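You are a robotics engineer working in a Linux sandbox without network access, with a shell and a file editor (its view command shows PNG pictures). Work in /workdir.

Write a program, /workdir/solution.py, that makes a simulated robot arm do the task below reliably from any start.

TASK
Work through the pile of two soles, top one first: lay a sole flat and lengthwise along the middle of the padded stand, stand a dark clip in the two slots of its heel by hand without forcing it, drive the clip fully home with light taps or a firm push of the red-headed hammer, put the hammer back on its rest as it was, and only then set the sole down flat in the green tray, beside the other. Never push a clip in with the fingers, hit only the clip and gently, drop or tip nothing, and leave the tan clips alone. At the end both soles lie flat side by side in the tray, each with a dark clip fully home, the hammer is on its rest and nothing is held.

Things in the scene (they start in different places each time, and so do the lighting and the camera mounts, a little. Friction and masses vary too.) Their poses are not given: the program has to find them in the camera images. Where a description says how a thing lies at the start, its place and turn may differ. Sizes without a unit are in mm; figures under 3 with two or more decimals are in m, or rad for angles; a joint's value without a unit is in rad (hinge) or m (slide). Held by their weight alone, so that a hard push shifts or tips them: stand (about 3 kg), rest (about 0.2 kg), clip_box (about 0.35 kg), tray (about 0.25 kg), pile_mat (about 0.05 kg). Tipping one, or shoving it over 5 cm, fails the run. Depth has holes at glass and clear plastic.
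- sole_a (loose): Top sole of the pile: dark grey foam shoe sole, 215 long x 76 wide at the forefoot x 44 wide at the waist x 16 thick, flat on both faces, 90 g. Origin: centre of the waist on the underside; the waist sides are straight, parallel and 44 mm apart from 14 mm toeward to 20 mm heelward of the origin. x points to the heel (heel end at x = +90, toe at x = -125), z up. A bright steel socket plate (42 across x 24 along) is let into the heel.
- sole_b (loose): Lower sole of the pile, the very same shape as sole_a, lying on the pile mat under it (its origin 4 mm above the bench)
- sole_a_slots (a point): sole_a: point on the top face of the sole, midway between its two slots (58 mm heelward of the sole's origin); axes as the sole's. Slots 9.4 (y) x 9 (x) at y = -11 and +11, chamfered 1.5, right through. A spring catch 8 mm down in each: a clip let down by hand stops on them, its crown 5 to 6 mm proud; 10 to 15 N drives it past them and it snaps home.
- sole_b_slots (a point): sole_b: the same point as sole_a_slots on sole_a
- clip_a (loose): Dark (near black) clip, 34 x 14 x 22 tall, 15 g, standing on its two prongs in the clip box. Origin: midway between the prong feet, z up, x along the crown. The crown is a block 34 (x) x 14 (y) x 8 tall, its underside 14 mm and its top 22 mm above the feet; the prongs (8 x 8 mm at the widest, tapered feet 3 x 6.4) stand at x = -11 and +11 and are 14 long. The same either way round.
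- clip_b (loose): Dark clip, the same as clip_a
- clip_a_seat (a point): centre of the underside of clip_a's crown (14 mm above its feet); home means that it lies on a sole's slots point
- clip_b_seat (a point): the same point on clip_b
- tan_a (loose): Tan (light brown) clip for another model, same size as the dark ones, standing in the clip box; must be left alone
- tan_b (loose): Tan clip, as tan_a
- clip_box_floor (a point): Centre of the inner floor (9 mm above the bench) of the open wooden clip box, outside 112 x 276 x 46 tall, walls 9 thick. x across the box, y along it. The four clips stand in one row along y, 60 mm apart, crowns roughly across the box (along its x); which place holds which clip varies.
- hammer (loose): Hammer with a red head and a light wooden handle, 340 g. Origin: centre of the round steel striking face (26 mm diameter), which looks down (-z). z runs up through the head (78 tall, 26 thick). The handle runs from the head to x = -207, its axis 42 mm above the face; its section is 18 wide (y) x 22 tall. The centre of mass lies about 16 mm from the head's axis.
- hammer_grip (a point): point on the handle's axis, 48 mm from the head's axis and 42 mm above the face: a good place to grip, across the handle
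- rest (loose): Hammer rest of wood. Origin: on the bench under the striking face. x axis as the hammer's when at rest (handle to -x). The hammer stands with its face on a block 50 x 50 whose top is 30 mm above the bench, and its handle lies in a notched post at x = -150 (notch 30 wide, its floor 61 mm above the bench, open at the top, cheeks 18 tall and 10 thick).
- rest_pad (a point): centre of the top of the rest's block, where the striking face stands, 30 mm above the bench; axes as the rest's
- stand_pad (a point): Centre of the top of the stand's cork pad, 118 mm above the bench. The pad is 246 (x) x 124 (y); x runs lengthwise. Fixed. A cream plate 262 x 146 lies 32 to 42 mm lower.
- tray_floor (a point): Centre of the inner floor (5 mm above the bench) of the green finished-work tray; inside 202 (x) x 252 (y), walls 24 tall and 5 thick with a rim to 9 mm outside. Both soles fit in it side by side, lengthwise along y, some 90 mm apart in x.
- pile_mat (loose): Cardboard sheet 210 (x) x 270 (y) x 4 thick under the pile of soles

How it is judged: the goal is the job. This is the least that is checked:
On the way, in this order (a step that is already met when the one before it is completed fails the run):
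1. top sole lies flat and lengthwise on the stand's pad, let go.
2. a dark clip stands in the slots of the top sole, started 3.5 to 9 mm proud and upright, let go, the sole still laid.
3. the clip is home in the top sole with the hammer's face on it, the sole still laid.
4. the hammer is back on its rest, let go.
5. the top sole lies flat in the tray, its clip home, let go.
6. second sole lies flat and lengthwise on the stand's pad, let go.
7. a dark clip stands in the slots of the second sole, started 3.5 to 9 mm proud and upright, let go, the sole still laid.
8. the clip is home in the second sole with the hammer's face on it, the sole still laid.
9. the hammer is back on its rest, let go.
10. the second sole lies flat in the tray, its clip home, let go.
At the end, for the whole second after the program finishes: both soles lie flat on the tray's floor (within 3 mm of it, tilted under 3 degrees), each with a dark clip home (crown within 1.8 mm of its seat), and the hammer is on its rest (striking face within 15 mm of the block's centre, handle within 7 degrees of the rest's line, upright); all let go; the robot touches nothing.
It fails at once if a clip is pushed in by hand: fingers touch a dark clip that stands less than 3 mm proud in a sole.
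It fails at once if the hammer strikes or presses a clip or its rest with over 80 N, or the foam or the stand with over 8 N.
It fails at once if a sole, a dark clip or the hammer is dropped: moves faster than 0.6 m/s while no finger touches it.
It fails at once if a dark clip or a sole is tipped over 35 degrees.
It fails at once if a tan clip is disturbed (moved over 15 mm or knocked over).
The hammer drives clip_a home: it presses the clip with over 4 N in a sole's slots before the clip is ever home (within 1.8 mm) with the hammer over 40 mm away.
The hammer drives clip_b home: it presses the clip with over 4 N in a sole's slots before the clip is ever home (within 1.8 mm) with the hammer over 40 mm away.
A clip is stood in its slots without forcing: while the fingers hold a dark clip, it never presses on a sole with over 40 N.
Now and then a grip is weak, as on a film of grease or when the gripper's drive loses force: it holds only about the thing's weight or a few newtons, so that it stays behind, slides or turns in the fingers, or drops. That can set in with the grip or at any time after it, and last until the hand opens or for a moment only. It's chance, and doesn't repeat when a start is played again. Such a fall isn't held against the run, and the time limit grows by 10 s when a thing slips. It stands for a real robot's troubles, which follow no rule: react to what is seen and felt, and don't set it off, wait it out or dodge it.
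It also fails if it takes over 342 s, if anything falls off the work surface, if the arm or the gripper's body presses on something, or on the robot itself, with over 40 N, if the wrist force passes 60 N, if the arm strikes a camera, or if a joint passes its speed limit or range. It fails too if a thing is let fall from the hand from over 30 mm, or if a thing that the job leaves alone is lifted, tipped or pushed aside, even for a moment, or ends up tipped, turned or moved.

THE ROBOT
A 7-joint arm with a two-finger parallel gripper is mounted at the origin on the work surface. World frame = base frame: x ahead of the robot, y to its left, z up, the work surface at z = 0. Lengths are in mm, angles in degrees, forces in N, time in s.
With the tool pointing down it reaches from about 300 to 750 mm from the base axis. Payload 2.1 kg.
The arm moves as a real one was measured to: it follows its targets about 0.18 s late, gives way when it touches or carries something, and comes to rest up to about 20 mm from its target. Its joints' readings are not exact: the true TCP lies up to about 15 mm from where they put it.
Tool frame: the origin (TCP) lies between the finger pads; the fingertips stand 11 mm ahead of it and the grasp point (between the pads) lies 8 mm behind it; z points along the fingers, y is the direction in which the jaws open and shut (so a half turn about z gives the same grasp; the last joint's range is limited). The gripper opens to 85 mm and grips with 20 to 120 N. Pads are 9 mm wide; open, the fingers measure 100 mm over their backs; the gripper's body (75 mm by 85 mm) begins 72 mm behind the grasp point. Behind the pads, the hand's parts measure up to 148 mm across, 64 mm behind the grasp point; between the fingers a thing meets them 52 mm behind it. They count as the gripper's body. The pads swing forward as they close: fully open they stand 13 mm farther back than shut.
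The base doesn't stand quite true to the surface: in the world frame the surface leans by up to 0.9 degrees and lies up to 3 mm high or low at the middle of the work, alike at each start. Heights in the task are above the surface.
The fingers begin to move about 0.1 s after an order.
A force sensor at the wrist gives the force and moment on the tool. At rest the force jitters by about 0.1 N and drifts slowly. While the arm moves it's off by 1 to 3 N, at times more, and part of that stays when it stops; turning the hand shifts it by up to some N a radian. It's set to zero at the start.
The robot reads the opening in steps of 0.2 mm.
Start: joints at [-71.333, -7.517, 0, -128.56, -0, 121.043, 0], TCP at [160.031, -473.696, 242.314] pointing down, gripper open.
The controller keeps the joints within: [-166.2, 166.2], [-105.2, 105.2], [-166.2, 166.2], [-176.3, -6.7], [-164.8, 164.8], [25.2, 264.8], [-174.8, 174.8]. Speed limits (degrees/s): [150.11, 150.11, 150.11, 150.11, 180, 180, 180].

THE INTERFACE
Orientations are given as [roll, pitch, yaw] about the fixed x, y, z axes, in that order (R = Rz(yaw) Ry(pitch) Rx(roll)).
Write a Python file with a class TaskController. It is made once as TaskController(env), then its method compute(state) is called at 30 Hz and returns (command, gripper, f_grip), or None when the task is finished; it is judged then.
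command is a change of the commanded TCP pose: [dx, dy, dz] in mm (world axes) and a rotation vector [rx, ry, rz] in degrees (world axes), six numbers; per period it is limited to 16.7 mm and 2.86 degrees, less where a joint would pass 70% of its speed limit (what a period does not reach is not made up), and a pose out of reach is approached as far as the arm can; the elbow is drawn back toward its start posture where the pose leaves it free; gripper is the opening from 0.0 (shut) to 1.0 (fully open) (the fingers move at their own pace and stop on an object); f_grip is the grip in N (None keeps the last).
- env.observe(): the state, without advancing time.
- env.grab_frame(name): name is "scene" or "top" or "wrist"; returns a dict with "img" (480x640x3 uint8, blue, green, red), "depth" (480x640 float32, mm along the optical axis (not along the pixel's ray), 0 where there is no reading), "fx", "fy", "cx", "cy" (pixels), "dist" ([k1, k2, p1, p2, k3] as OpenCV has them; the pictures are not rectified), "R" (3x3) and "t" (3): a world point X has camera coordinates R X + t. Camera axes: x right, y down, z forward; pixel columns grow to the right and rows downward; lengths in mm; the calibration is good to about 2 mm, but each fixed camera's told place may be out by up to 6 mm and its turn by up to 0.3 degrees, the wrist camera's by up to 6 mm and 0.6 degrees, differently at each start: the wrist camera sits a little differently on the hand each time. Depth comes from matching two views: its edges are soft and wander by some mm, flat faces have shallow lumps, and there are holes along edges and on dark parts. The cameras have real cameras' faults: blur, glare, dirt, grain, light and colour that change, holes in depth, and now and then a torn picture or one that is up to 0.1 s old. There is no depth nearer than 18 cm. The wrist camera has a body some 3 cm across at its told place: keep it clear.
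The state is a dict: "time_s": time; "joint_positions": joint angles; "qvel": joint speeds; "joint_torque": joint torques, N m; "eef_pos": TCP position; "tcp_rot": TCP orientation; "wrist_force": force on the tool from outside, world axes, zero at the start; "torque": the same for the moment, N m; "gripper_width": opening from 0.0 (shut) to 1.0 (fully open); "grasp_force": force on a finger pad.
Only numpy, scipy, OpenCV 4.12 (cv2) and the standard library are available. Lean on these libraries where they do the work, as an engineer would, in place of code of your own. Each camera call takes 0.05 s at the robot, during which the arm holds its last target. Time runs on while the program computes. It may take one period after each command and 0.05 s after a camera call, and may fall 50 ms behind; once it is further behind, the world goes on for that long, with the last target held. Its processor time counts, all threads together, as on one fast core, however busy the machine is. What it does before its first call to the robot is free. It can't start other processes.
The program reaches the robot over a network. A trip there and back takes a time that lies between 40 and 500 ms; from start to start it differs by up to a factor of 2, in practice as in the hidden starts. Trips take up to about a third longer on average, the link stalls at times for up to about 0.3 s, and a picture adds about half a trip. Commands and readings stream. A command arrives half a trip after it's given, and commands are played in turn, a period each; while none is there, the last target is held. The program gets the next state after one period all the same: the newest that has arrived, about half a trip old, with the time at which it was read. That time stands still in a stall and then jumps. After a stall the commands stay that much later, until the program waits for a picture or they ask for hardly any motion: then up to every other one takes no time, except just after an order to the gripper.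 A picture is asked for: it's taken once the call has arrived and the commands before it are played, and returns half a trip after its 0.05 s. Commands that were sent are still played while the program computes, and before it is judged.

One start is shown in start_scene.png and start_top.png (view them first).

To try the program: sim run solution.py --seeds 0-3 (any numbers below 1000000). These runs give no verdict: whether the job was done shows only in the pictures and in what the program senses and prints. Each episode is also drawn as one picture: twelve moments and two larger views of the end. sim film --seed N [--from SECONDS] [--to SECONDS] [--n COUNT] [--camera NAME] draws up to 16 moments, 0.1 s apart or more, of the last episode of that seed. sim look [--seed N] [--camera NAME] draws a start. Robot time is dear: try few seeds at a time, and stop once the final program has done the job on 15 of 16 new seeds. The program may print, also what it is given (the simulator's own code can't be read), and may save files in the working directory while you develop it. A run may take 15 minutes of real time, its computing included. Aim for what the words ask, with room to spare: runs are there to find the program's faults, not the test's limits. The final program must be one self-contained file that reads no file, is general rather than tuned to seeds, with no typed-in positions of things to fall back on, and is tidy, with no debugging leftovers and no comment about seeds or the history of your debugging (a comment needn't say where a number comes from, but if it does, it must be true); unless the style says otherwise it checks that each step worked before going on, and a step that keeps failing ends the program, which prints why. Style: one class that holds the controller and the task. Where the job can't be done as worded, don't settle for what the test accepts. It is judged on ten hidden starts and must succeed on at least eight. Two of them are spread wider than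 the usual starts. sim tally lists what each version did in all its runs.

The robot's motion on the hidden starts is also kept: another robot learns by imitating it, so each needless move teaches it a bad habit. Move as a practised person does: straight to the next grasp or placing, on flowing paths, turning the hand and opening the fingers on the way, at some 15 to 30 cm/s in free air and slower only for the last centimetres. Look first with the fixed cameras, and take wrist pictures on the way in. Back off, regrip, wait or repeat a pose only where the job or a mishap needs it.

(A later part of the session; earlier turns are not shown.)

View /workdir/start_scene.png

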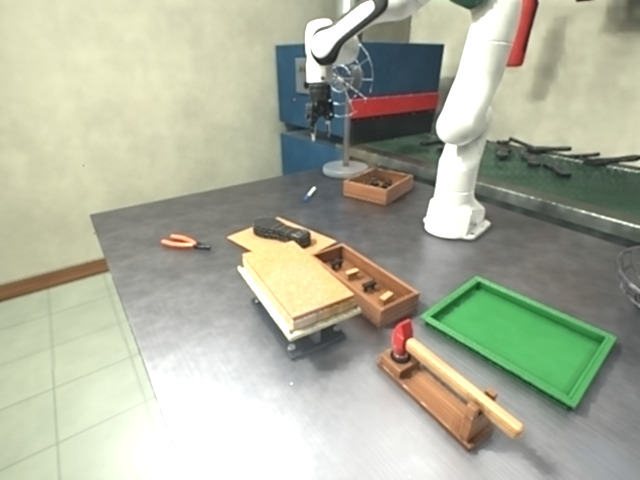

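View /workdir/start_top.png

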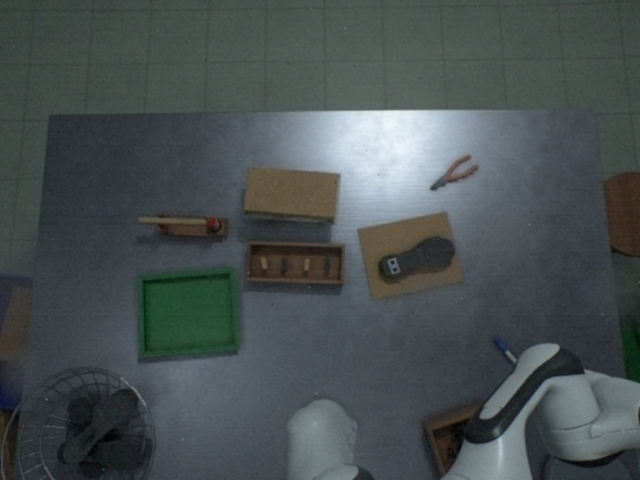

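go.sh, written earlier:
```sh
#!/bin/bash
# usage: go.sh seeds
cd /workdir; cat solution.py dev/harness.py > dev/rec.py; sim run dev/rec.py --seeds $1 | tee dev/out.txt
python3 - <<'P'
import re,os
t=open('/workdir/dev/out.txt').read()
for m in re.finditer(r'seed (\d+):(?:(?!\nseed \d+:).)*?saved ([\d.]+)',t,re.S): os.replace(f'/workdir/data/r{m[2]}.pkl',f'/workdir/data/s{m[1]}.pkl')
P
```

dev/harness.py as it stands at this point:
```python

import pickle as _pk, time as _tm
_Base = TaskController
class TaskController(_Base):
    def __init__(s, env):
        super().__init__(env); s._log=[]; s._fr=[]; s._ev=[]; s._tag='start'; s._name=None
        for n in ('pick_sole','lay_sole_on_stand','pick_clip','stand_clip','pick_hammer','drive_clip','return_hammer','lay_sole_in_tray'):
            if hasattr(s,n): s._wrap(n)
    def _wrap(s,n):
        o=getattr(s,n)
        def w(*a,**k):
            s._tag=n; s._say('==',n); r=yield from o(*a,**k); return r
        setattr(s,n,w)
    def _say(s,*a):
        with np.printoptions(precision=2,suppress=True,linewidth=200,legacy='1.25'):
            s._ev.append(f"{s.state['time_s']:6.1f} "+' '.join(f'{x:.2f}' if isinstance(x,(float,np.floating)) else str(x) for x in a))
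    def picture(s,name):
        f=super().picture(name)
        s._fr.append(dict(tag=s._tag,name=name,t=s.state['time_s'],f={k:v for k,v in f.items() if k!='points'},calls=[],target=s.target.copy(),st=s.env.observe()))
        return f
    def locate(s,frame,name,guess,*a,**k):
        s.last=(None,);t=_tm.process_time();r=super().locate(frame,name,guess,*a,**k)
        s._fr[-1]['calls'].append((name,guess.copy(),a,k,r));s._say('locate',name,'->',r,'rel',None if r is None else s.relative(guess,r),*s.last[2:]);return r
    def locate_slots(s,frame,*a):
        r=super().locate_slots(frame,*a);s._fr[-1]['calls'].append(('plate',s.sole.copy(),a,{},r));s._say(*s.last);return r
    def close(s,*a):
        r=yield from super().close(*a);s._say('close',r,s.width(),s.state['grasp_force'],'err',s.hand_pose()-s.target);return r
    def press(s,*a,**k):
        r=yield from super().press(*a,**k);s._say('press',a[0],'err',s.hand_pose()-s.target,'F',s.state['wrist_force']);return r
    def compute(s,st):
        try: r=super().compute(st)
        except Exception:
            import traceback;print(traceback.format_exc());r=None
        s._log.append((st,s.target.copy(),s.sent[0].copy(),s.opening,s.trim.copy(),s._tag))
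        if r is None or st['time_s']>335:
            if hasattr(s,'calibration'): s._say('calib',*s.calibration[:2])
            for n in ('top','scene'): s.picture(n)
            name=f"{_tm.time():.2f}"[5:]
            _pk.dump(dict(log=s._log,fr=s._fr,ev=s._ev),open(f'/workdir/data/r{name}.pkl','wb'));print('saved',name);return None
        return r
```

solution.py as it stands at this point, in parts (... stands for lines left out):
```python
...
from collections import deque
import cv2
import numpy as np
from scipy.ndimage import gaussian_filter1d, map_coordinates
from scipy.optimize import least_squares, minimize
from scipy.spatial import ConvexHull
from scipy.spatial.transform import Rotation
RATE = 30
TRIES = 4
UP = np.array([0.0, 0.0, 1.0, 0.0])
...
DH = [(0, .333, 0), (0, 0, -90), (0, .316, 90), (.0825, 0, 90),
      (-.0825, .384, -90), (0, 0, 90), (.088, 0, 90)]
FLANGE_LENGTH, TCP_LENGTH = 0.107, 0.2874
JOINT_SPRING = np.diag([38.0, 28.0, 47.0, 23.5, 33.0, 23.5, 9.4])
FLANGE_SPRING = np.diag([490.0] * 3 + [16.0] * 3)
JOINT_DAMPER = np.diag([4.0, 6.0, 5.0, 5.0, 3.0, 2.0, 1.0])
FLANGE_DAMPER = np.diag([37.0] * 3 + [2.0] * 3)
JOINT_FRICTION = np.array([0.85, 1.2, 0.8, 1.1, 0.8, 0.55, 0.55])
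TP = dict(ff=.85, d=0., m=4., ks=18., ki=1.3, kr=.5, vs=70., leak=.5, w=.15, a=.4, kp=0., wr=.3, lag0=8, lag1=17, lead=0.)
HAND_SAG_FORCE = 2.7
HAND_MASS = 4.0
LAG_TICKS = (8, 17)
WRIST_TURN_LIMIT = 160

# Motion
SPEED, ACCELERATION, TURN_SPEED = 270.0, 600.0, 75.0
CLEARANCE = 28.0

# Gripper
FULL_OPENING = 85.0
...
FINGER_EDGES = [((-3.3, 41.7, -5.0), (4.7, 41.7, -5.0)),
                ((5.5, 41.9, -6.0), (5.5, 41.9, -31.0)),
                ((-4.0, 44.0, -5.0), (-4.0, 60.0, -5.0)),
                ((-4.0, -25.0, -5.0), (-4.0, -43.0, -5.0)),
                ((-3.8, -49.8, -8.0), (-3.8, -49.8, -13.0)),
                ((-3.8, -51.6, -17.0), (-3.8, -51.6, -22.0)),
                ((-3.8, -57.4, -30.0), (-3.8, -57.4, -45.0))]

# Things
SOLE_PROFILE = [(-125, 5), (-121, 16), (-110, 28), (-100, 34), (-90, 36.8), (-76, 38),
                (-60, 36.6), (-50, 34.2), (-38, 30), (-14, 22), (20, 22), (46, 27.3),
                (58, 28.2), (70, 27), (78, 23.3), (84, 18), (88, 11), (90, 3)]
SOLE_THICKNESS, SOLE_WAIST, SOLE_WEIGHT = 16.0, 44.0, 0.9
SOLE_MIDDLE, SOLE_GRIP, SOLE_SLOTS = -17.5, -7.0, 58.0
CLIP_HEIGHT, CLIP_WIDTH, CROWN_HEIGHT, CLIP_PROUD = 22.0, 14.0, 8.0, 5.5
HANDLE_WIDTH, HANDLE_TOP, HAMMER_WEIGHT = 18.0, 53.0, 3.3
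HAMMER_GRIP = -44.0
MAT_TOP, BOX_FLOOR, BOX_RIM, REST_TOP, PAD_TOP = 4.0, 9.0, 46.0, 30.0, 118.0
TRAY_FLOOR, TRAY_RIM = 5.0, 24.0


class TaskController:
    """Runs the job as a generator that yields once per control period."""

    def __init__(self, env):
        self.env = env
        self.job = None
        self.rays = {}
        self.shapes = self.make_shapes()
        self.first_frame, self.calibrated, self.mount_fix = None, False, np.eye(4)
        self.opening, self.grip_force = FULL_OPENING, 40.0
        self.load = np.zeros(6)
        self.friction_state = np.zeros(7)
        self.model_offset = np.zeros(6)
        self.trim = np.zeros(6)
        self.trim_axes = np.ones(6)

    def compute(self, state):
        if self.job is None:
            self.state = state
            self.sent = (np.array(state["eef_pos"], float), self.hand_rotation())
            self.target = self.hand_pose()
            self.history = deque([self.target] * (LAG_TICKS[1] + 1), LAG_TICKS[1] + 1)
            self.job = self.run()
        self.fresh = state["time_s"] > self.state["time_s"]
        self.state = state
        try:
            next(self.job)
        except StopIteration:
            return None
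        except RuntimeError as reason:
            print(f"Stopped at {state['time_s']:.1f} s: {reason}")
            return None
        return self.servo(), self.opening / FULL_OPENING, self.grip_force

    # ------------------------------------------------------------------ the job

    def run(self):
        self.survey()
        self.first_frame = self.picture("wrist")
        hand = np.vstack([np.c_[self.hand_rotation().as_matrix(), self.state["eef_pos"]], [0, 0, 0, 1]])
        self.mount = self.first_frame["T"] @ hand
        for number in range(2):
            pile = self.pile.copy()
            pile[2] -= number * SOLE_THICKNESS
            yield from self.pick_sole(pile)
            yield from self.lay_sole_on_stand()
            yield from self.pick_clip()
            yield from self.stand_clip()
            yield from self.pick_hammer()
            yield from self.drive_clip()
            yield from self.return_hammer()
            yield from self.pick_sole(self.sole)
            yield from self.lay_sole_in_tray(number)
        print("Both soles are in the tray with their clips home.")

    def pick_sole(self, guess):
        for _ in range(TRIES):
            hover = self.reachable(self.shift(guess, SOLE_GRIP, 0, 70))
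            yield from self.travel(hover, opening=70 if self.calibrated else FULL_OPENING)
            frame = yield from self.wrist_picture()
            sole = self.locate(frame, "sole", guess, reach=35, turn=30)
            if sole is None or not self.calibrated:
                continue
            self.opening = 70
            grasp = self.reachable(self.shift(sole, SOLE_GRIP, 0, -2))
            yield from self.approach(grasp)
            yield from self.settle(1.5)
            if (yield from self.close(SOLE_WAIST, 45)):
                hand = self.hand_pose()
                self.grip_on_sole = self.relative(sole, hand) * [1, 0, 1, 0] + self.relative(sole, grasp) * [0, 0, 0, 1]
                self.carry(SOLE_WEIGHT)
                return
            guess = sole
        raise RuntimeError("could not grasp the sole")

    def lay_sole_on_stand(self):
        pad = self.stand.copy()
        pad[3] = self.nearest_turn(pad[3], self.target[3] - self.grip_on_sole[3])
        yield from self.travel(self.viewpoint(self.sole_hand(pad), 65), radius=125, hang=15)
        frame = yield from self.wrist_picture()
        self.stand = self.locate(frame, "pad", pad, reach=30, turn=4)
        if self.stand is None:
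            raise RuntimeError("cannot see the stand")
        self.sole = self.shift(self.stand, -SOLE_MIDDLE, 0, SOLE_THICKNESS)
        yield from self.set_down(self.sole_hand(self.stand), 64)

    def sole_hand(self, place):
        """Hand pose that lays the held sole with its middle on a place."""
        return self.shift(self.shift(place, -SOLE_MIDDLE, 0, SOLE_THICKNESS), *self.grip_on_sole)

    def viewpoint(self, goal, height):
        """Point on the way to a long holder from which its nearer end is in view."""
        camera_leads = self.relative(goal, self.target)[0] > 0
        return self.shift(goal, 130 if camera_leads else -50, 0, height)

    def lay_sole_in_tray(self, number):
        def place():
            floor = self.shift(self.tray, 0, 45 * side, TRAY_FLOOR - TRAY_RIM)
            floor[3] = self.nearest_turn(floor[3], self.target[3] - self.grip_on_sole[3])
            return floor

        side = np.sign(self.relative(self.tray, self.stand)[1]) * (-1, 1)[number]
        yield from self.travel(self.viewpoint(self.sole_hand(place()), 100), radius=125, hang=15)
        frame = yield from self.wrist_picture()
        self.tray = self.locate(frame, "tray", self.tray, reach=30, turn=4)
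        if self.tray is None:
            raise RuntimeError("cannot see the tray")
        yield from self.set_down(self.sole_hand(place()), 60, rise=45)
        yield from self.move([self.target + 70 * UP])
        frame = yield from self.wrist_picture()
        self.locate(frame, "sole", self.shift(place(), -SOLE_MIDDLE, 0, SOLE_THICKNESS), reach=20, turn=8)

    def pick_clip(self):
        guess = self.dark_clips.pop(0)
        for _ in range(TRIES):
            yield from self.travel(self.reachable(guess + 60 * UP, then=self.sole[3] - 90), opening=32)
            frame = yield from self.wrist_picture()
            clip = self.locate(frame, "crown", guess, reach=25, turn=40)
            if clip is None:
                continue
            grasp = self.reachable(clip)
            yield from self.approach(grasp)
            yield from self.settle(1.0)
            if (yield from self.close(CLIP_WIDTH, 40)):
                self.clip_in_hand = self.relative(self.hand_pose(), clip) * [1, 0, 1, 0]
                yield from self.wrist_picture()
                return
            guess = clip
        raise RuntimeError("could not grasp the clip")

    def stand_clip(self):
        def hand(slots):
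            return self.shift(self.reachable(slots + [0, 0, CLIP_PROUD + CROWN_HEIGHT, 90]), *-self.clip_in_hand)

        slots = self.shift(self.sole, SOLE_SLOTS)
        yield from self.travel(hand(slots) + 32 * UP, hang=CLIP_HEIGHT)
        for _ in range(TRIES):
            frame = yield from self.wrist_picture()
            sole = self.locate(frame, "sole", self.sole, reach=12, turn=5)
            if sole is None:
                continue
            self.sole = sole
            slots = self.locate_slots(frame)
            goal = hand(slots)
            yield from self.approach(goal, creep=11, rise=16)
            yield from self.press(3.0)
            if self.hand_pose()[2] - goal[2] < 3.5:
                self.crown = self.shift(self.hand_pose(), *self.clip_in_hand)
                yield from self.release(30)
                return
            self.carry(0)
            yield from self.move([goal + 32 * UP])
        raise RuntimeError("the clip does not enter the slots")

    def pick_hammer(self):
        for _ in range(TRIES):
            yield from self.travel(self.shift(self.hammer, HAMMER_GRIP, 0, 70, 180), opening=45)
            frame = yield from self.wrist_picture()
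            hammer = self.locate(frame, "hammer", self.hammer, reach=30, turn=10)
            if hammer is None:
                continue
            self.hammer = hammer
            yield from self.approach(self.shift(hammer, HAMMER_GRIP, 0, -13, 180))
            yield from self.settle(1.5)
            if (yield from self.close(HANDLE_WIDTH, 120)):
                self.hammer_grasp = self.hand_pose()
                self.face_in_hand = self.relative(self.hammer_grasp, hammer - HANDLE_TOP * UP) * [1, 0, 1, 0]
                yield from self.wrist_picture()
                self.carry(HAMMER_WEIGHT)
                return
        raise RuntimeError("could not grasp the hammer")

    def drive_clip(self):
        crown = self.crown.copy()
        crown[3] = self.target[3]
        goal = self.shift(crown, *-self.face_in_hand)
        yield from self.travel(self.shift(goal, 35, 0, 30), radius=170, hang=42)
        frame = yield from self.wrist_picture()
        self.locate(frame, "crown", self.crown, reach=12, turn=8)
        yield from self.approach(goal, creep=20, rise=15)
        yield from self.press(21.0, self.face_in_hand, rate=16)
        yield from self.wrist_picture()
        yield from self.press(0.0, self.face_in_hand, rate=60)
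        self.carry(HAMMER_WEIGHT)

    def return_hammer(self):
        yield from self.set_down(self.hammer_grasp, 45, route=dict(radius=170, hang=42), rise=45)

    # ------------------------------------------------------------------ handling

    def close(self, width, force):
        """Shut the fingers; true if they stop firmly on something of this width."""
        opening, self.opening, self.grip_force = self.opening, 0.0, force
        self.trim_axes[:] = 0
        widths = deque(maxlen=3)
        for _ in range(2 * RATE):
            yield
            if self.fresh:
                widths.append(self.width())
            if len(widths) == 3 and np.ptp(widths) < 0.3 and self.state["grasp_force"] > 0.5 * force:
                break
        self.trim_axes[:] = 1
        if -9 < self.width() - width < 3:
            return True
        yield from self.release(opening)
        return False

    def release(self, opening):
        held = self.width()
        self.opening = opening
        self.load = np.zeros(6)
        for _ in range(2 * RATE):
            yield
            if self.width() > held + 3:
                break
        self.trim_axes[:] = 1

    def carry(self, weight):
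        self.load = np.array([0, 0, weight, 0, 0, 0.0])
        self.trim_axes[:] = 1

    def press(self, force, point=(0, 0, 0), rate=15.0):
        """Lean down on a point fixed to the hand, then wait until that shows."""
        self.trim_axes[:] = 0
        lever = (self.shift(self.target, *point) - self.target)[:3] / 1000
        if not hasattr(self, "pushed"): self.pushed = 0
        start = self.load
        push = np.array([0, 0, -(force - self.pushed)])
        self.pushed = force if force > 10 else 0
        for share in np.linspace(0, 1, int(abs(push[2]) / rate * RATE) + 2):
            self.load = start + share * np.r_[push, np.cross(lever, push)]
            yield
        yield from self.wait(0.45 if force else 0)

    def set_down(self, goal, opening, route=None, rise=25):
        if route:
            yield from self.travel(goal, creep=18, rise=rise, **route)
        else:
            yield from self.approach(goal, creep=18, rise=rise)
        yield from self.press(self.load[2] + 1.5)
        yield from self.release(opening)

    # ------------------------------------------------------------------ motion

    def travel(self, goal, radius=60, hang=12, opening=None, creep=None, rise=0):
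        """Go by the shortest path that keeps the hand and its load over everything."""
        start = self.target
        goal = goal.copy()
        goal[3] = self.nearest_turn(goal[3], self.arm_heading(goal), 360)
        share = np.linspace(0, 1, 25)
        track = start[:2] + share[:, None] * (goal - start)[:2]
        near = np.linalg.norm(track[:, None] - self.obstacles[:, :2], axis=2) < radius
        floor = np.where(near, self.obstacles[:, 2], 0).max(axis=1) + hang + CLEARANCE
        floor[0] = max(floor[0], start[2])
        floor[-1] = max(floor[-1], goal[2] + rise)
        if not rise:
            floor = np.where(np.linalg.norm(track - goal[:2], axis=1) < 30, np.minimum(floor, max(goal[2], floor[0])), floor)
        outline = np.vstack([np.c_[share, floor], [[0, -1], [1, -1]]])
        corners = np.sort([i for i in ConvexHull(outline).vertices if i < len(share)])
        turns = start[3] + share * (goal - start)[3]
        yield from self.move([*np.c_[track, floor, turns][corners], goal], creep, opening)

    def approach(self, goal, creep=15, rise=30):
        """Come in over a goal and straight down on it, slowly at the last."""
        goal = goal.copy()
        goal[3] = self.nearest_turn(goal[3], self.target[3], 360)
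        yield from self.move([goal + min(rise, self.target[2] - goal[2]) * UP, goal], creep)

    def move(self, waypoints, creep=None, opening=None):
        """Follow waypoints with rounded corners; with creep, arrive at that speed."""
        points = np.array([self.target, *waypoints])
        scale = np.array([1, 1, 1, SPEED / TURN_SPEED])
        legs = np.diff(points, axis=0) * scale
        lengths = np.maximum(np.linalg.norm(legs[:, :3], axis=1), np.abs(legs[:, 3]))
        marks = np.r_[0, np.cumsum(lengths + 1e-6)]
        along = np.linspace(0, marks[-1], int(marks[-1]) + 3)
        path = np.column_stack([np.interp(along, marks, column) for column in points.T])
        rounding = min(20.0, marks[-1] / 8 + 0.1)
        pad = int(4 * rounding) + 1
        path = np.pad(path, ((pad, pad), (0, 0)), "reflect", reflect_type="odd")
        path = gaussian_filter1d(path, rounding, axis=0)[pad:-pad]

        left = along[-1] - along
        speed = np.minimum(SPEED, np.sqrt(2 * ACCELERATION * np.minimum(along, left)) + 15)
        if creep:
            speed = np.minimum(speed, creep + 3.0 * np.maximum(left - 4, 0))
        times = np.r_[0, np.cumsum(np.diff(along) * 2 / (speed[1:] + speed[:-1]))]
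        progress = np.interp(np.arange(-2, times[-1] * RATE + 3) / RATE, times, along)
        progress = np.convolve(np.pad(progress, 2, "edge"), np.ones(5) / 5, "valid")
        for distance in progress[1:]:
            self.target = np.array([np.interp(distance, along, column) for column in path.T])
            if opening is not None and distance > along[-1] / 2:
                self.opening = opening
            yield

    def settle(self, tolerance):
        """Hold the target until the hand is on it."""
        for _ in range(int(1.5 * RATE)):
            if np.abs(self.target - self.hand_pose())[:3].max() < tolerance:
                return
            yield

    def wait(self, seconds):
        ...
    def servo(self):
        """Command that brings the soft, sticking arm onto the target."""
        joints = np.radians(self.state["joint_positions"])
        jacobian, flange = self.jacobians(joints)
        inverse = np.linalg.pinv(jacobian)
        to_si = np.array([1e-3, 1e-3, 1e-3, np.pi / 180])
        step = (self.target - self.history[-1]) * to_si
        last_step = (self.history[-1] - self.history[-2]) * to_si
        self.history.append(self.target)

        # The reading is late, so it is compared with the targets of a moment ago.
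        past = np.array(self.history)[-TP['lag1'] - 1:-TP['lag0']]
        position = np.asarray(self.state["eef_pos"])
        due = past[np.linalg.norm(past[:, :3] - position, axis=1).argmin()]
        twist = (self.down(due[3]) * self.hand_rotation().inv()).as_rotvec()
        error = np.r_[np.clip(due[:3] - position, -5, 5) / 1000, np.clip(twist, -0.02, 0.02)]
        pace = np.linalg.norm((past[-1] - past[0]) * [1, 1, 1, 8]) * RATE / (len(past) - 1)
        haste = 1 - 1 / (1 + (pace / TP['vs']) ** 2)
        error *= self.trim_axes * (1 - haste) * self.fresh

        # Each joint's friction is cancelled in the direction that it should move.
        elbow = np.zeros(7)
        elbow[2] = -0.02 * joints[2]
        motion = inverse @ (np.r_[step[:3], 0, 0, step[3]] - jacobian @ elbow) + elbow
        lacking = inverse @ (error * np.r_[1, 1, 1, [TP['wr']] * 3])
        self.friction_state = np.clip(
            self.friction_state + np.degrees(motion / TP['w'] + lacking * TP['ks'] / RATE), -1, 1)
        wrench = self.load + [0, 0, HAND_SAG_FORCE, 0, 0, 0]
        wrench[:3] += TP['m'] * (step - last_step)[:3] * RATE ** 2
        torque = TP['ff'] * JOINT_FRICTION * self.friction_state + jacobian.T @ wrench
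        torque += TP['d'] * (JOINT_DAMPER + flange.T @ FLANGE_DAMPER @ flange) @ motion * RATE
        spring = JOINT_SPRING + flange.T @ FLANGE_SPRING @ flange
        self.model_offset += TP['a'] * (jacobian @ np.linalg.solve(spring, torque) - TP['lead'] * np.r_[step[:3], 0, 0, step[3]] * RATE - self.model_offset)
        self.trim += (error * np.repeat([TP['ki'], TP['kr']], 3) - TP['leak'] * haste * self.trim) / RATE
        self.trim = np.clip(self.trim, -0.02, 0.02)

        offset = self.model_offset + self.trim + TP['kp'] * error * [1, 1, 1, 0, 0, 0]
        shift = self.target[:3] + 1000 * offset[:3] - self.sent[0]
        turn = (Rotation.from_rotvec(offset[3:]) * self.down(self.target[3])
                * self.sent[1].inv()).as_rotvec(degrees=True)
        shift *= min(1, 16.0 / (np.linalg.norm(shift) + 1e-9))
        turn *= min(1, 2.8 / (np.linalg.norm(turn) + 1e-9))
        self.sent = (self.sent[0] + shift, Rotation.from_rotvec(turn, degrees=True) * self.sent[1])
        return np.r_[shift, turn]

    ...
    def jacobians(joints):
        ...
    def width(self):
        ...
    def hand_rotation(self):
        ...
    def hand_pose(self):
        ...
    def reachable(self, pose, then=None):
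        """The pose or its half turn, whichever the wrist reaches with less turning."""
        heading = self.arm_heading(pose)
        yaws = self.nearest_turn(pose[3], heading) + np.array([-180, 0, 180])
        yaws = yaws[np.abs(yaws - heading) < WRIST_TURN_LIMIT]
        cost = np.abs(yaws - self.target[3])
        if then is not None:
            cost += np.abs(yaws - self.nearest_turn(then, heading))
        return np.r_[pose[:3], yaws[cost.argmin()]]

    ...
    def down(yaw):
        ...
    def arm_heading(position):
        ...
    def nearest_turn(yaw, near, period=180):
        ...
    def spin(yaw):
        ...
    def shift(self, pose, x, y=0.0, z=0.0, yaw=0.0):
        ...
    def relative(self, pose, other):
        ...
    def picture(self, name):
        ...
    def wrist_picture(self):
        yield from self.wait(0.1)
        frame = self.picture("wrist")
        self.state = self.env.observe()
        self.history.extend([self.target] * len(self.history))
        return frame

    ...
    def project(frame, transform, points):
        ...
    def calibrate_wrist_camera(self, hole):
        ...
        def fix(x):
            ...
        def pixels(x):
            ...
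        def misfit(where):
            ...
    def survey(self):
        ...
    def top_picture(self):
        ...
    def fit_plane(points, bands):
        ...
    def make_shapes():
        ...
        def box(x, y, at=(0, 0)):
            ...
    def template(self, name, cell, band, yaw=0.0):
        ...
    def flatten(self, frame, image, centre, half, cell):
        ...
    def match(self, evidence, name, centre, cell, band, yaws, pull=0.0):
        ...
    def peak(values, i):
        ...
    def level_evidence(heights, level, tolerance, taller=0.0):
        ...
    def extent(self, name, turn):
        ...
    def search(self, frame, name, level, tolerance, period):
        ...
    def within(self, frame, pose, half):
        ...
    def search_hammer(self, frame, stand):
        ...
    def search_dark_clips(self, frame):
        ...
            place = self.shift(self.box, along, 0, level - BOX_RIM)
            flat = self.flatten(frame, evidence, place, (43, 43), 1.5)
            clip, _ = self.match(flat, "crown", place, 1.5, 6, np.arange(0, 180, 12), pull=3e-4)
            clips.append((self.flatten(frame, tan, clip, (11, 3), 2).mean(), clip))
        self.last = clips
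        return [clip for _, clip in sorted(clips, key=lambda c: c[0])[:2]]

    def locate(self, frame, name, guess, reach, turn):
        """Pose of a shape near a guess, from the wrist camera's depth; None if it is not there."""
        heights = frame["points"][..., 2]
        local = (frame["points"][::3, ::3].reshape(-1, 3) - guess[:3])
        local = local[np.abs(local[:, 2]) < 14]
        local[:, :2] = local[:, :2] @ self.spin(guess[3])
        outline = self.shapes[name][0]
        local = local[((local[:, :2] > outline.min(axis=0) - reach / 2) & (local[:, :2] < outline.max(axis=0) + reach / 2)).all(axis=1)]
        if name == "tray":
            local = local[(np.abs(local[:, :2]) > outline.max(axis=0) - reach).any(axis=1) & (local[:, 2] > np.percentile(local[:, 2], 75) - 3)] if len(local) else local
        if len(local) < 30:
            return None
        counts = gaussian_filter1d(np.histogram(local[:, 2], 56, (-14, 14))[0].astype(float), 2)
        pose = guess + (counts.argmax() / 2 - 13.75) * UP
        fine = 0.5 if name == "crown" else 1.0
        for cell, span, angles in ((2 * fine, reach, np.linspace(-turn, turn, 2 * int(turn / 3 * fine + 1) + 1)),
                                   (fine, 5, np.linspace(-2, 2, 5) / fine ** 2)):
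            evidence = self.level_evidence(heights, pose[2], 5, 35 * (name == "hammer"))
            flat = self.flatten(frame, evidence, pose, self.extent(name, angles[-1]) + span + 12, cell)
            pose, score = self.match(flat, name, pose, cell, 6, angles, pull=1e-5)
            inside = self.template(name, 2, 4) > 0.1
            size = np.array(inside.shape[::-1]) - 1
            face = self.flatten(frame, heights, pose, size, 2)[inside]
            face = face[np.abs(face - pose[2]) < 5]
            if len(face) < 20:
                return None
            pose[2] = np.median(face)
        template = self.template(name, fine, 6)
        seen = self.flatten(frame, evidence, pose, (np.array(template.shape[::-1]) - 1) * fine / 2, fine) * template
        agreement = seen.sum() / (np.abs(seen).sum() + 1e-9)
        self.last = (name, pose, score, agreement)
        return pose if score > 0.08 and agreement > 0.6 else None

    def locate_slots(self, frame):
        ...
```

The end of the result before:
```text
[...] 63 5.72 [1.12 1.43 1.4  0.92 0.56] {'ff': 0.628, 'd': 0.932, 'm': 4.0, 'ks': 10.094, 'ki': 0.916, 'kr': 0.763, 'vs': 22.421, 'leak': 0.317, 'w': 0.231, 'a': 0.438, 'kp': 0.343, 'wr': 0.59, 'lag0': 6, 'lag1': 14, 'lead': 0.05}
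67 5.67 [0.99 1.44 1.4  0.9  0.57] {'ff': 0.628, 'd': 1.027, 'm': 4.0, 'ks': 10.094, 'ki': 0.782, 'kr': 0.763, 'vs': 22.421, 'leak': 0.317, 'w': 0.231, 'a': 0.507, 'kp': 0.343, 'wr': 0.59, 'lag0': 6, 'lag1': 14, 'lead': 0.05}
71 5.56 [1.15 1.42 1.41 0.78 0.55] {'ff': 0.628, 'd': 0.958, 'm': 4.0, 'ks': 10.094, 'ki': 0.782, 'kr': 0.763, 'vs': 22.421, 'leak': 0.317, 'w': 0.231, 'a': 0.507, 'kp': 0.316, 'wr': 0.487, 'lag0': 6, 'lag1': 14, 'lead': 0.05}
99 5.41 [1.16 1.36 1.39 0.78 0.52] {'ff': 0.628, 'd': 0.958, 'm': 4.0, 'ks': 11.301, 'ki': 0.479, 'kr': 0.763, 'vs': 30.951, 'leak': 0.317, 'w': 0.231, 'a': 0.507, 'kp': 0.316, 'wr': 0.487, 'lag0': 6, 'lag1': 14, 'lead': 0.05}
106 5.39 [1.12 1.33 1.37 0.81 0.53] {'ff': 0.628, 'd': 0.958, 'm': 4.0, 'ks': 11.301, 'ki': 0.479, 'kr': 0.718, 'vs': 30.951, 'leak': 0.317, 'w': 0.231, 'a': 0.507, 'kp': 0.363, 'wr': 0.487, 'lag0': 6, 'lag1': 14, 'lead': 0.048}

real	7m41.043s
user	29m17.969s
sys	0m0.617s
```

```bash
cd /workdir; python3 - <<'E'
s=open('solution.py').read()
a=s.index("JOINT_FRICTION = ");b=s.index("WRIST_TURN_LIMIT")
s=s[:a]+'''JOINT_FRICTION = np.array([0.58, 0.82, 0.54, 0.75, 0.54, 0.37, 0.37])
HAND_SAG_FORCE, HAND_MASS = 2.7, 4.0
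LAG_TICKS = (6, 14)
'''+s[b:]
s=s.replace("SOLE_MIDDLE, SOLE_GRIP, SOLE_SLOTS = -17.5, -7.0, 58.0","SOLE_MIDDLE, SOLE_GRIP, SOLE_SLOTS = -17.5, -8.0, 58.0")
a=s.index("    def __init__");b=s.index("    # ------------------------------------------------------------------ motion")
s=s[:a]+'''    def __init__(self, env):
        self.env = env
        self.job = None
        self.rays = {}
        self.shapes = self.make_shapes()
        self.first_frame, self.calibrated, self.mount_fix = None, False, np.eye(4)
        self.opening, self.grip_force, self.held_width = FULL_OPENING, 40.0, None
        self.weight, self.push, self.push_point = 0.0, 0.0, np.zeros(3)
        self.forces = deque(maxlen=4)
        self.trimming = True
        self.friction_state, self.offset, self.trim = np.zeros(7), np.zeros(6), np.zeros(6)
        self.measured = set()

    def compute(self, state):
        if self.job is None:
            self.state, self.stale_ticks = state, 0
            self.sent = (np.array(state["eef_pos"], float), self.hand_rotation())
            self.target = self.hand_pose()
            self.history = deque([self.target] * (LAG_TICKS[1] + 1), LAG_TICKS[1] + 1)
            self.job = self.run()
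        self.stale_ticks = 0 if state["time_s"] > self.state["time_s"] else self.stale_ticks + 1
        self.state = state
        self.forces.append(state["wrist_force"][2])
        try:
            if self.held_width is not None and self.width() < self.held_width - 4:
                self.held_width = None
                self.job.throw(InterruptedError("the thing slipped out of the fingers"))
            else:
                next(self.job)
        except StopIteration:
            return None
        except RuntimeError as reason:
            print(f"Stopped at {state['time_s']:.1f} s: {reason}")
            return None
        return self.servo(), self.opening / FULL_OPENING, self.grip_force

    # ------------------------------------------------------------------ the job

    def run(self):
        """Each step raises InterruptedError if it fails, and may name an earlier step to go back to."""
        self.survey()
        self.first_frame = self.picture("wrist")
        hand = np.vstack([np.c_[self.hand_rotation().as_matrix(), self.state["eef_pos"]], [0, 0, 0, 1]])
        self.mount = self.first_frame["T"] @ hand
        steps = [self.lay_sole, self.start_clip, self.drive_clip, self.store_sole]
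        for self.number in range(2):
            self.sole = self.pile - self.number * SOLE_THICKNESS * UP
            self.clip = self.dark_clips[self.number]
            index, failures = 0, [0] * len(steps)
            while index < len(steps):
                try:
                    yield from steps[index]()
                    index += 1
                except InterruptedError as mishap:
                    reason, *earlier = mishap.args
                    print(f"{self.state['time_s']:.1f} s, {steps[index].__name__}: {reason}")
                    failures[index] += 1
                    if failures[index] >= TRIES:
                        raise RuntimeError(f"{steps[index].__name__} keeps failing: {reason}")
                    index = steps.index(*earlier) if earlier else index
                    self.carry(0.0)
        print("Both soles are in the tray with their clips home.")

    def lay_sole(self):
        yield from self.view_sole(SOLE_GRIP)
        yield from self.grasp_sole()
        route = dict(radius=125, hang=15)
        if "pad" not in self.measured:
            yield from self.travel(self.viewpoint(self.sole_hand(self.stand), 65), **route)
            self.stand = yield from self.measure_holder("pad", self.stand)
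            route = None
        goal = self.sole_hand(self.stand)
        yield from self.set_down(goal, route, rise=35)
        self.sole = self.held_sole()
        yield from self.release(62)

    def store_sole(self):
        frame = yield from self.view_sole(25)
        proud = self.clip_standing(frame)
        if proud is not None and proud > 2.5:
            raise InterruptedError(f"the clip is still {proud:.1f} mm proud", self.drive_clip)
        yield from self.grasp_sole()
        route = dict(radius=125, hang=15)
        if "tray" not in self.measured:
            yield from self.travel(self.viewpoint(self.sole_hand(self.tray), 80), **route)
            self.tray = yield from self.measure_holder("tray", self.tray)
            route = None
        side = np.sign(self.relative(self.tray, self.stand)[1]) * (-1, 1)[self.number]
        place = self.shift(self.tray, 0, 45 * side, TRAY_FLOOR - TRAY_RIM)
        yield from self.set_down(self.sole_hand(place), route, rise=55)
        self.sole = self.held_sole()
        yield from self.release(58)
        yield from self.move([self.target + 65 * UP])
        yield from self.see("sole", self.sole, reach=20, turn=8)

    def view_sole(self, along):
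        """Come over a point of the sole and find it; returns the picture."""
        hover = self.reachable(self.shift(self.sole, along, 0, 70))
        yield from self.travel(hover, opening=66 if self.calibrated else FULL_OPENING)
        self.sole, frame = yield from self.see("sole", self.sole, reach=35, turn=30)
        return frame

    def grasp_sole(self):
        grasp = self.reachable(self.shift(self.sole, SOLE_GRIP, 0, -2.5))
        self.opening = 66
        yield from self.grasp(grasp, SOLE_WAIST, 45, tolerance=2.0)
        self.grip_on_sole = self.relative(self.sole, np.r_[self.hand_pose()[:3], grasp[3]]) * [1, 0, 1, 1]
        self.carry(SOLE_WEIGHT)

    def sole_hand(self, place):
        """Hand pose that lays the held sole lengthwise, its middle on a place."""
        place = np.r_[place[:3], self.nearest_turn(place[3], self.target[3] - self.grip_on_sole[3])]
        hand = self.shift(self.shift(place, -SOLE_MIDDLE, 0, SOLE_THICKNESS), *self.grip_on_sole)
        if abs(hand[3] - self.arm_heading(hand)) > WRIST_TURN_LIMIT:
            place[3] -= 180 * np.sign(hand[3])
            hand = self.shift(self.shift(place, -SOLE_MIDDLE, 0, SOLE_THICKNESS), *self.grip_on_sole)
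        return hand

    def held_sole(self):
        return self.shift(self.hand_pose() - [0, 0, 0, self.grip_on_sole[3]], *-self.grip_on_sole[:3])

    def viewpoint(self, goal, height):
        """Point on the way to a long holder from which its nearer end is in view."""
        camera_leads = self.relative(goal, self.target)[0] > 0
        return self.shift(goal, 125 if camera_leads else -75, 0, height)

    def measure_holder(self, name, guess):
        """The stand or the tray, seen past the held sole."""
        for _ in range(2):
            pose = self.locate((yield from self.wrist_picture()), name, guess, reach=30, turn=4)
            if pose is not None:
                self.measured.add(name)
                return pose
        raise RuntimeError(f"cannot see the {name}")

    def start_clip(self):
        across = self.sole[3] + 90
        yield from self.travel(self.reachable(self.clip + 60 * UP, then=across), opening=30)
        self.clip, _ = yield from self.see("crown", self.clip, reach=25, turn=40)
        yield from self.grasp(self.reachable(self.clip), CLIP_WIDTH, 40, tolerance=1.5)
        origin = self.hand_pose()
        grip = self.relative(origin, self.clip) * [1, 0, 1, 0]

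        def hand(slots):
            return self.shift(self.reachable(slots + [0, 0, CLIP_PROUD + CROWN_HEIGHT, 90]), *-grip)

        for _ in range(2):
            yield from self.travel(hand(self.shift(self.sole, SOLE_SLOTS)) + 32 * UP, hang=CLIP_HEIGHT)
            guess = self.sole
            self.sole, frame = yield from self.see("sole", guess, reach=20, turn=10)
            goal = hand(self.locate_slots(frame))
            yield from self.set_down(goal, None, rise=18, creep=11, force=3.0)
            if self.hand_pose()[2] - goal[2] < 3.0:
                self.clip = self.shift(self.hand_pose(), *grip)
                yield from self.release(28)
                return
            self.carry(0.0)
        yield from self.set_down(origin, dict(hang=CLIP_HEIGHT), rise=45, creep=11)
        yield from self.release(30)
        raise InterruptedError("the clip does not enter the slots")

    def drive_clip(self):
        route = dict(radius=170, hang=50)
        yield from self.travel(self.shift(self.hammer, HAMMER_GRIP, 0, 70, 180), opening=42)
        self.hammer, _ = yield from self.see("hammer", self.hammer, reach=30, turn=10)
        yield from self.grasp(self.shift(self.hammer, HAMMER_GRIP, 0, -19, 180), HANDLE_WIDTH, 120, tolerance=2.0)
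        origin = self.hand_pose()
        face = self.relative(origin, self.hammer - HANDLE_TOP * UP) * [1, 0, 1, 0]
        self.carry(HAMMER_WEIGHT)

        def hand():
            return self.shift(np.r_[self.clip[:3], origin[3]], *-face)

        yield from self.travel(self.shift(hand(), 24, 0, 30), **route)
        frame = yield from self.wrist_picture()
        clip = self.locate(frame, "crown", self.clip, reach=10, turn=8, depth=7)
        if clip is not None:
            self.clip = clip
        free = self.rest_force
        yield from self.approach(hand(), creep=20, rise=15, guard=4.0)
        self.trimming, self.push_point = False, face[:3]
        while self.push < 38 and np.mean(self.forces) - free < 15:
            self.push += 18 / RATE * (self.stale_ticks < 2)
            yield
        yield from self.lean(0.0, rate=70)
        self.carry(HAMMER_WEIGHT)
        yield from self.set_down(origin, route, rise=45)
        yield from self.release(42)

    # ------------------------------------------------------------------ handling

    def see(self, name, guess, **search):
        """Pose of a thing under the wrist camera, and the picture; a second picture if need be."""
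        for _ in range(2):
            frame = yield from self.wrist_picture()
            pose = self.locate(frame, name, guess, **search)
            if pose is not None and self.calibrated:
                return pose, frame
        raise InterruptedError(f"cannot see the {name}")

    def grasp(self, goal, width, force, tolerance):
        """Come down on a thing and shut the fingers on it."""
        if (yield from self.approach(goal, guard=6.0)):
            raise InterruptedError("the fingers met something")
        for _ in range(RATE):
            if np.abs(self.target - self.hand_pose())[:3].max() < tolerance + 1:
                break
            yield
        opening, self.opening, self.grip_force = self.opening, 0.0, force
        self.trimming = False
        for _ in range(2 * RATE):
            yield
            if self.state["grasp_force"] > 0.8 * force:
                break
        if self.state["grasp_force"] < 0.5 * force or not -9 < self.width() - width < 3:
            yield from self.release(opening)
            raise InterruptedError("the grip is not firm")
        self.held_width = self.width()
        self.trimming = True

    def release(self, opening):
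        held, self.held_width, self.opening = self.width(), None, opening
        self.weight, self.push = 0.0, 0.0
        for _ in range(2 * RATE):
            yield
            if self.width() > held + 3:
                break
        self.trimming = True

    def carry(self, weight):
        self.weight, self.push, self.push_point = weight, 0.0, np.zeros(3)
        self.trimming = True

    def lean(self, force, rate=15.0):
        """Change the force with which the hand leans on what is under it."""
        self.trimming = False
        for self.push in np.linspace(self.push, force, int(abs(force - self.push) / rate * RATE) + 2)[1:]:
            yield

    def set_down(self, goal, route, rise, creep=18, force=1.5):
        """Lower the held thing until it is felt to stand."""
        if route:
            yield from self.travel(goal, creep=creep, rise=rise, guard=3.0, **route)
        else:
            yield from self.approach(goal, creep, rise, guard=3.0)
        yield from self.lean(self.weight + force)
        yield from self.wait(0.35)

'''+s[b:]
s=s.replace("def travel(self, goal, radius=60, hang=12, opening=None, creep=None, rise=0):","def travel(self, goal, radius=60, hang=12, opening=None, creep=None, rise=0, guard=None):")
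s=s.replace("yield from self.move([*np.c_[track, floor, turns][corners], goal], creep, opening)","return (yield from self.move([*np.c_[track, floor, turns][corners], goal], creep, opening, guard))")
s=s.replace("def approach(self, goal, creep=15, rise=30):","def approach(self, goal, creep=15, rise=30, guard=None):").replace("yield from self.move([goal + min(rise, self.target[2] - goal[2]) * UP, goal], creep)","return (yield from self.move([goal + min(rise, self.target[2] - goal[2]) * UP, goal], creep, guard=guard))")
s=s.replace('''    def move(self, waypoints, creep=None, opening=None):
        """Follow waypoints with rounded corners; with creep, arrive at that speed."""''','''    def move(self, waypoints, creep=None, opening=None, guard=None):
        """Follow waypoints with rounded corners, arriving at the creep speed if one is given.

        With a guard, stop and return True if the last stretch meets that much force from below.
        """''')
s=s.replace('''        for distance in progress[1:]:
''','''        free = self.unloaded_force - self.weight
        for distance in progress[1:]:
            if guard and along[-1] - distance < 20:
                while self.stale_ticks > 2:
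                    yield
                if np.mean(self.forces) - free > guard:
                    self.target = np.r_[self.target[:2], self.hand_pose()[2], self.target[3]]
                    return True
''')
a=s.index("    def settle(");b=s.index("    def wait(")
s=s[:a].rstrip()+"\n        return False\n\n"+s[b:]
a=s.index("        past = np.array(self.history)");b=s.index("        shift = self.target[:3]")
s=s[:a]+'''        past = np.array(self.history)[:-LAG_TICKS[0]]
        position = np.asarray(self.state["eef_pos"])
        due = past[np.linalg.norm(past[:, :3] - position, axis=1).argmin()]
        twist = (self.down(due[3]) * self.hand_rotation().inv()).as_rotvec()
        error = np.r_[np.clip(due[:3] - position, -5, 5) / 1000, np.clip(twist, -0.02, 0.02)]
        pace = np.linalg.norm((past[-1] - past[0]) * [1, 1, 1, 8]) * RATE / (len(past) - 1)
        haste = 1 - 1 / (1 + (pace / 35) ** 2)
        error *= (1 - haste) * (self.trimming and self.stale_ticks < 2)
        self.trim += (error * [0.9, 0.9, 0.9, 0.7, 0.7, 0.7] - 0.3 * haste * self.trim) / RATE
        self.trim = np.clip(self.trim, -0.02, 0.02)

        # Each joint's friction is cancelled in the direction that it should move.
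        velocity = np.r_[step[:3], 0, 0, step[3]] * RATE
        elbow = np.zeros(7)
        elbow[2] = -0.6 * joints[2]
        speeds = inverse @ (velocity - jacobian @ elbow) + elbow
        lacking = inverse @ (error * [1, 1, 1, 0.5, 0.5, 0.5])
        self.friction_state = np.clip(
            self.friction_state + np.degrees(speeds / 0.23 + 11 * lacking) / RATE, -1, 1)

        lever = (self.shift(self.target, *self.push_point) - self.target)[:3] / 1000
        push = np.array([0, 0, -self.push])
        force = push + [0, 0, HAND_SAG_FORCE + self.weight] + HAND_MASS * (step - last_step)[:3] * RATE ** 2
        torque = (jacobian.T @ np.r_[force, np.cross(lever, push)] + JOINT_FRICTION * self.friction_state
                  + (JOINT_DAMPER + flange.T @ FLANGE_DAMPER @ flange) @ speeds)
        stretch = jacobian @ np.linalg.solve(JOINT_SPRING + flange.T @ FLANGE_SPRING @ flange, torque)
        self.offset += 0.5 * (stretch - 0.05 * velocity + np.r_[0.3 * error[:3], 0, 0, 0] - self.offset)

        offset = self.offset + self.trim
'''+s[b:]
s=s.replace('''        yield from self.wait(0.1)
        frame = self.picture("wrist")
        self.state = self.env.observe()
''','''        """A wrist picture, asked for so that the hand has just come to rest when it is taken."""
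        yield from self.wait(0.15)
        for _ in range(RATE // 2):
            if np.linalg.norm((self.target - self.hand_pose())[:3]) < 12:
                break
            yield
        frame = self.picture("wrist")
        self.state = self.env.observe()
        self.unloaded_force = self.state["wrist_force"][2] + self.weight
''')
s=s.replace("free = self.rest_force","free = self.unloaded_force - self.weight").replace("        self.forces = deque(maxlen=4)","        self.forces, self.unloaded_force = deque(maxlen=4), 0.0")
s=s.replace("def locate(self, frame, name, guess, reach, turn):","def locate(self, frame, name, guess, reach, turn, depth=14):").replace("np.abs(local[:, 2]) < 14]","np.abs(local[:, 2]) < depth]")
s+='''
    def clip_standing(self, frame):
        """How proud the clip stands in the sole; None if the depth does not show it."""
        slots = self.shift(self.sole, SOLE_SLOTS)
        heights = frame["points"][..., 2]
        crown = heights[self.within(frame, slots, (4.5, 14)) & (heights > slots[2] + 4)]
        foam = heights[self.within(frame, slots, (26, 24)) & (np.abs(heights - slots[2]) < 4)]
        self.last = (None, len(crown), len(foam))
        if len(crown) < 60 or len(foam) < 60:
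            return None
        return np.median(crown) - np.median(foam) - CROWN_HEIGHT
'''
open('solution.py','w').write(s)
h=open('dev/harness.py').read()
h=h.replace("('pick_sole','lay_sole_on_stand','pick_clip','stand_clip','pick_hammer','drive_clip','return_hammer','lay_sole_in_tray')","('lay_sole','start_clip','drive_clip','store_sole')").replace("        setattr(s,n,w)","        w.__name__=n;setattr(s,n,w)")
a=h.index("    def close(");b=h.index("    def compute")
h=h[:a]+'''    def grasp(s,*a,**k):
        r=yield from super().grasp(*a,**k);s._say('grasp',s.width(),s.state['grasp_force'],'err',s.hand_pose()-s.target)
        if EXTRA and a[1]<20: s.picture('wrist')
        return r
    def set_down(s,*a,**k):
        r=yield from super().set_down(*a,**k);s._say('set_down err',s.hand_pose()-a[0],'F',s.state['wrist_force'],s.unloaded_force);return r
    def move(s,*a,**k):
        r=yield from super().move(*a,**k)
        if r: s._say('guard stop',s.target-a[0][-1])
        return r
    def clip_standing(s,*a):
        r=super().clip_standing(*a);s._say('proud',r,*s.last[1:]);return r
'''+h[b:]
h=h.replace("_Base =","EXTRA=True\n_Base =").replace("        s._log.append(","        if s.held_width is not None and st['grasp_force']<.6*s.grip_force and (not s._ev or 'WEAK' not in s._ev[-1]): s._say('WEAK',st['grasp_force'],s.width());print(s._ev[-1],s._tag)\n        s._log.append(")
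open('dev/harness.py','w').write(h)
E
cd dev; ./go.sh 1-4; for s in 1 4; do python3 show.py $s; done
```

```text
seed 1: ran (11.9 s, 0.64 s of it while the program computed)
  peaks (forces smoothed over 0.04 s; joint_speed as a share of its limit): {'wrist_N': 9.71, 'joint_speed': 0.37}
  printed:
    Stopped at 9.7 s: cannot see the pad
    saved 20521.40
seed 2: ran (45.15 s, 1.07 s of it while the program computed)
  peaks (forces smoothed over 0.04 s; joint_speed as a share of its limit): {'wrist_N': 13.79, 'joint_speed': 0.42}
  printed:
    Stopped at 42.6 s: cannot see the tray
    saved 20609.81
seed 3: ran (91.44 s, 1.48 s of it while the program computed)
  peaks (forces smoothed over 0.04 s; joint_speed as a share of its limit): {'wrist_N': 14.78, 'joint_speed': 0.57}
  printed:
    Both soles are in the tray with their clips home.
    saved 20724.87
seed 4: ran (92.69 s, 1.32 s of it while the program computed)
  peaks (forces smoothed over 0.04 s; joint_speed as a share of its limit): {'wrist_N': 19.12, 'joint_speed': 0.47}
  printed:
    Both soles are in the tray with their clips home.
    saved 20712.63
seed 1 drawn, picture: /workdir/pics/film_27_1.png
seed 2 drawn, picture: /workdir/pics/film_27_2.png
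seed 3 drawn, picture: /workdir/pics/film_27_3.png
seed 4 drawn, picture: /workdir/pics/film_27_4.png
4 run
   0.0 == lay_sole
   4.8 locate sole -> [333.4  327.06  39.77  60.4 ] rel [ -1.02 -14.23   3.77  -1.23] 0.63 0.98
   7.0 grasp 41.13 46.96 err [ 1.57  0.06  1.95 -0.15]
   9.5 locate pad -> None rel None 0.07 0.89
   9.9 locate pad -> None rel None 0.07 0.96
   9.9 calib [-3.78  1.36  0.61 -0.07] 1.00
   0.0 == lay_sole
   3.1 locate sole -> [ 396.32 -353.19   36.48  103.09] rel [-12.34  -3.18   0.48   0.45] 0.49 0.99
   5.7 grasp 41.79 36.39 err [ 0.11 -0.45 -0.26 -0.11]
   8.4 locate pad -> [691.51 -81.9  124.85  91.54] rel [ -9.58 -10.9    6.85  -0.73] 0.19 0.98
  10.7 set_down err [ 0.83 -1.27  1.11  0.26] F [-0.38  0.06  2.24] 0.18
  11.0 == start_clip
  13.4 locate crown -> [472.72  53.41  34.62 181.25] rel [-10.73   6.79   3.62  -5.48] 0.71 0.98
  15.4 grasp 11.22 40.80 err [-0.21 -0.15  0.88  0.16]
  17.9 locate sole -> [691.5  -63.15 142.08  92.48] rel [2.54 0.25 0.13 0.69] 0.43 0.97
  17.9 plate [689.24  -5.99 142.08  92.48] 0.36 [-0.8  -0.21  0.    0.  ] 67.39 148.33
  19.8 set_down err [-0.46  0.07 -0.44 -0.17] F [0.25 0.13 1.81] 0.05
  20.1 == drive_clip
  22.3 locate hammer -> [549.8  210.24  89.45 -91.49] rel [ 0.52 11.32  6.45 -0.46] 0.32 0.95
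  24.5 grasp 13.86 118.04 err [ 0.04 -0.37  0.98 -0.06]
  27.2 locate crown -> None rel None
  33.8 set_down err [ 0.6  -0.94  0.22  0.2 ] F [ 0.67  0.44 -0.62] -0.10
  34.5 == store_sole
  37.3 locate sole -> [687.4  -40.04 141.96  94.22] rel [23.26  3.1  -0.13  1.74] 0.57 0.99
  37.3 proud None 0 4369
  39.5 grasp 41.13 48.49 err [ 0.44  0.3   2.11 -0.01]
  42.5 locate tray -> [347.68 291.26  24.93  84.71] rel [ 0.85 -9.76  0.93 -1.14] 0.20 0.68
  44.8 set_down err [-0.8  -1.48  1.79  0.16] F [ 0.02 -0.22  3.67] 0.07
  46.3 locate sole -> [304.96 312.13  23.53  84.51] rel [ 0.88 -1.22 -0.19 -0.36] 0.57 0.99
  46.3 == lay_sole
  49.9 locate sole -> [ 405.23 -355.01   20.85   91.3 ] rel [-16.07 -11.48   0.85 -11.33] 0.65 0.98
  52.1 grasp 41.13 47.95 err [-0.34  0.62  0.67  0.12]
  55.7 set_down err [ 0.82 -0.56  0.55  0.21] F [0.14 0.2  0.94] 0.02
  56.0 == start_clip
  58.5 locate crown -> [476.93   4.89  34.44 195.87] rel [-8.25  7.35  3.44 -3.93] 0.68 0.98
  60.4 grasp 11.22 40.68 err [-0.07  0.48  1.09  0.21]
  62.9 locate sole -> [691.6  -65.5  142.14  92.49] rel [-0.52  0.25  0.73  0.75] 0.40 0.97
  62.9 plate [689.48  -8.45 142.14  92.49] 0.35 [-0.91 -0.37  0.    0.  ] 69.00 143.02
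  64.8 set_down err [-0.73 -0.19 -0.59 -0.29] F [0.05 0.01 1.9 ] 0.21
  65.2 == drive_clip
  67.3 locate hammer -> [550.04 209.54  89.12 -92.42] rel [ 0.69  0.26 -0.32 -0.93] 0.29 0.96
  69.6 grasp 13.86 117.81 err [ 0.42  0.14  1.35 -0.11]
  72.5 locate crown -> None rel None
  79.5 set_down err [ 1.28 -0.87  0.13  0.15] F [ 0.58  0.36 -1.56] -0.51
  80.1 == store_sole
  82.9 locate sole -> [690.2  -53.24 142.    92.62] rel [12.3   0.87 -0.14  0.12] 0.57 0.99
  82.9 proud None 0 7215
  85.1 grasp 40.91 49.08 err [ 0.36  0.32  1.78 -0.03]
  88.9 set_down err [-0.4  -1.41  3.26  0.36] F [-0.89 -0.74  7.17] 0.17
  90.5 locate sole -> [394.8  303.21  25.01  84.67] rel [ 0.18 -1.14 -0.18 -0.4 ] 0.57 0.99
  90.5 calib [ 0.18 -3.57  5.01 -0.29] 0.98
```

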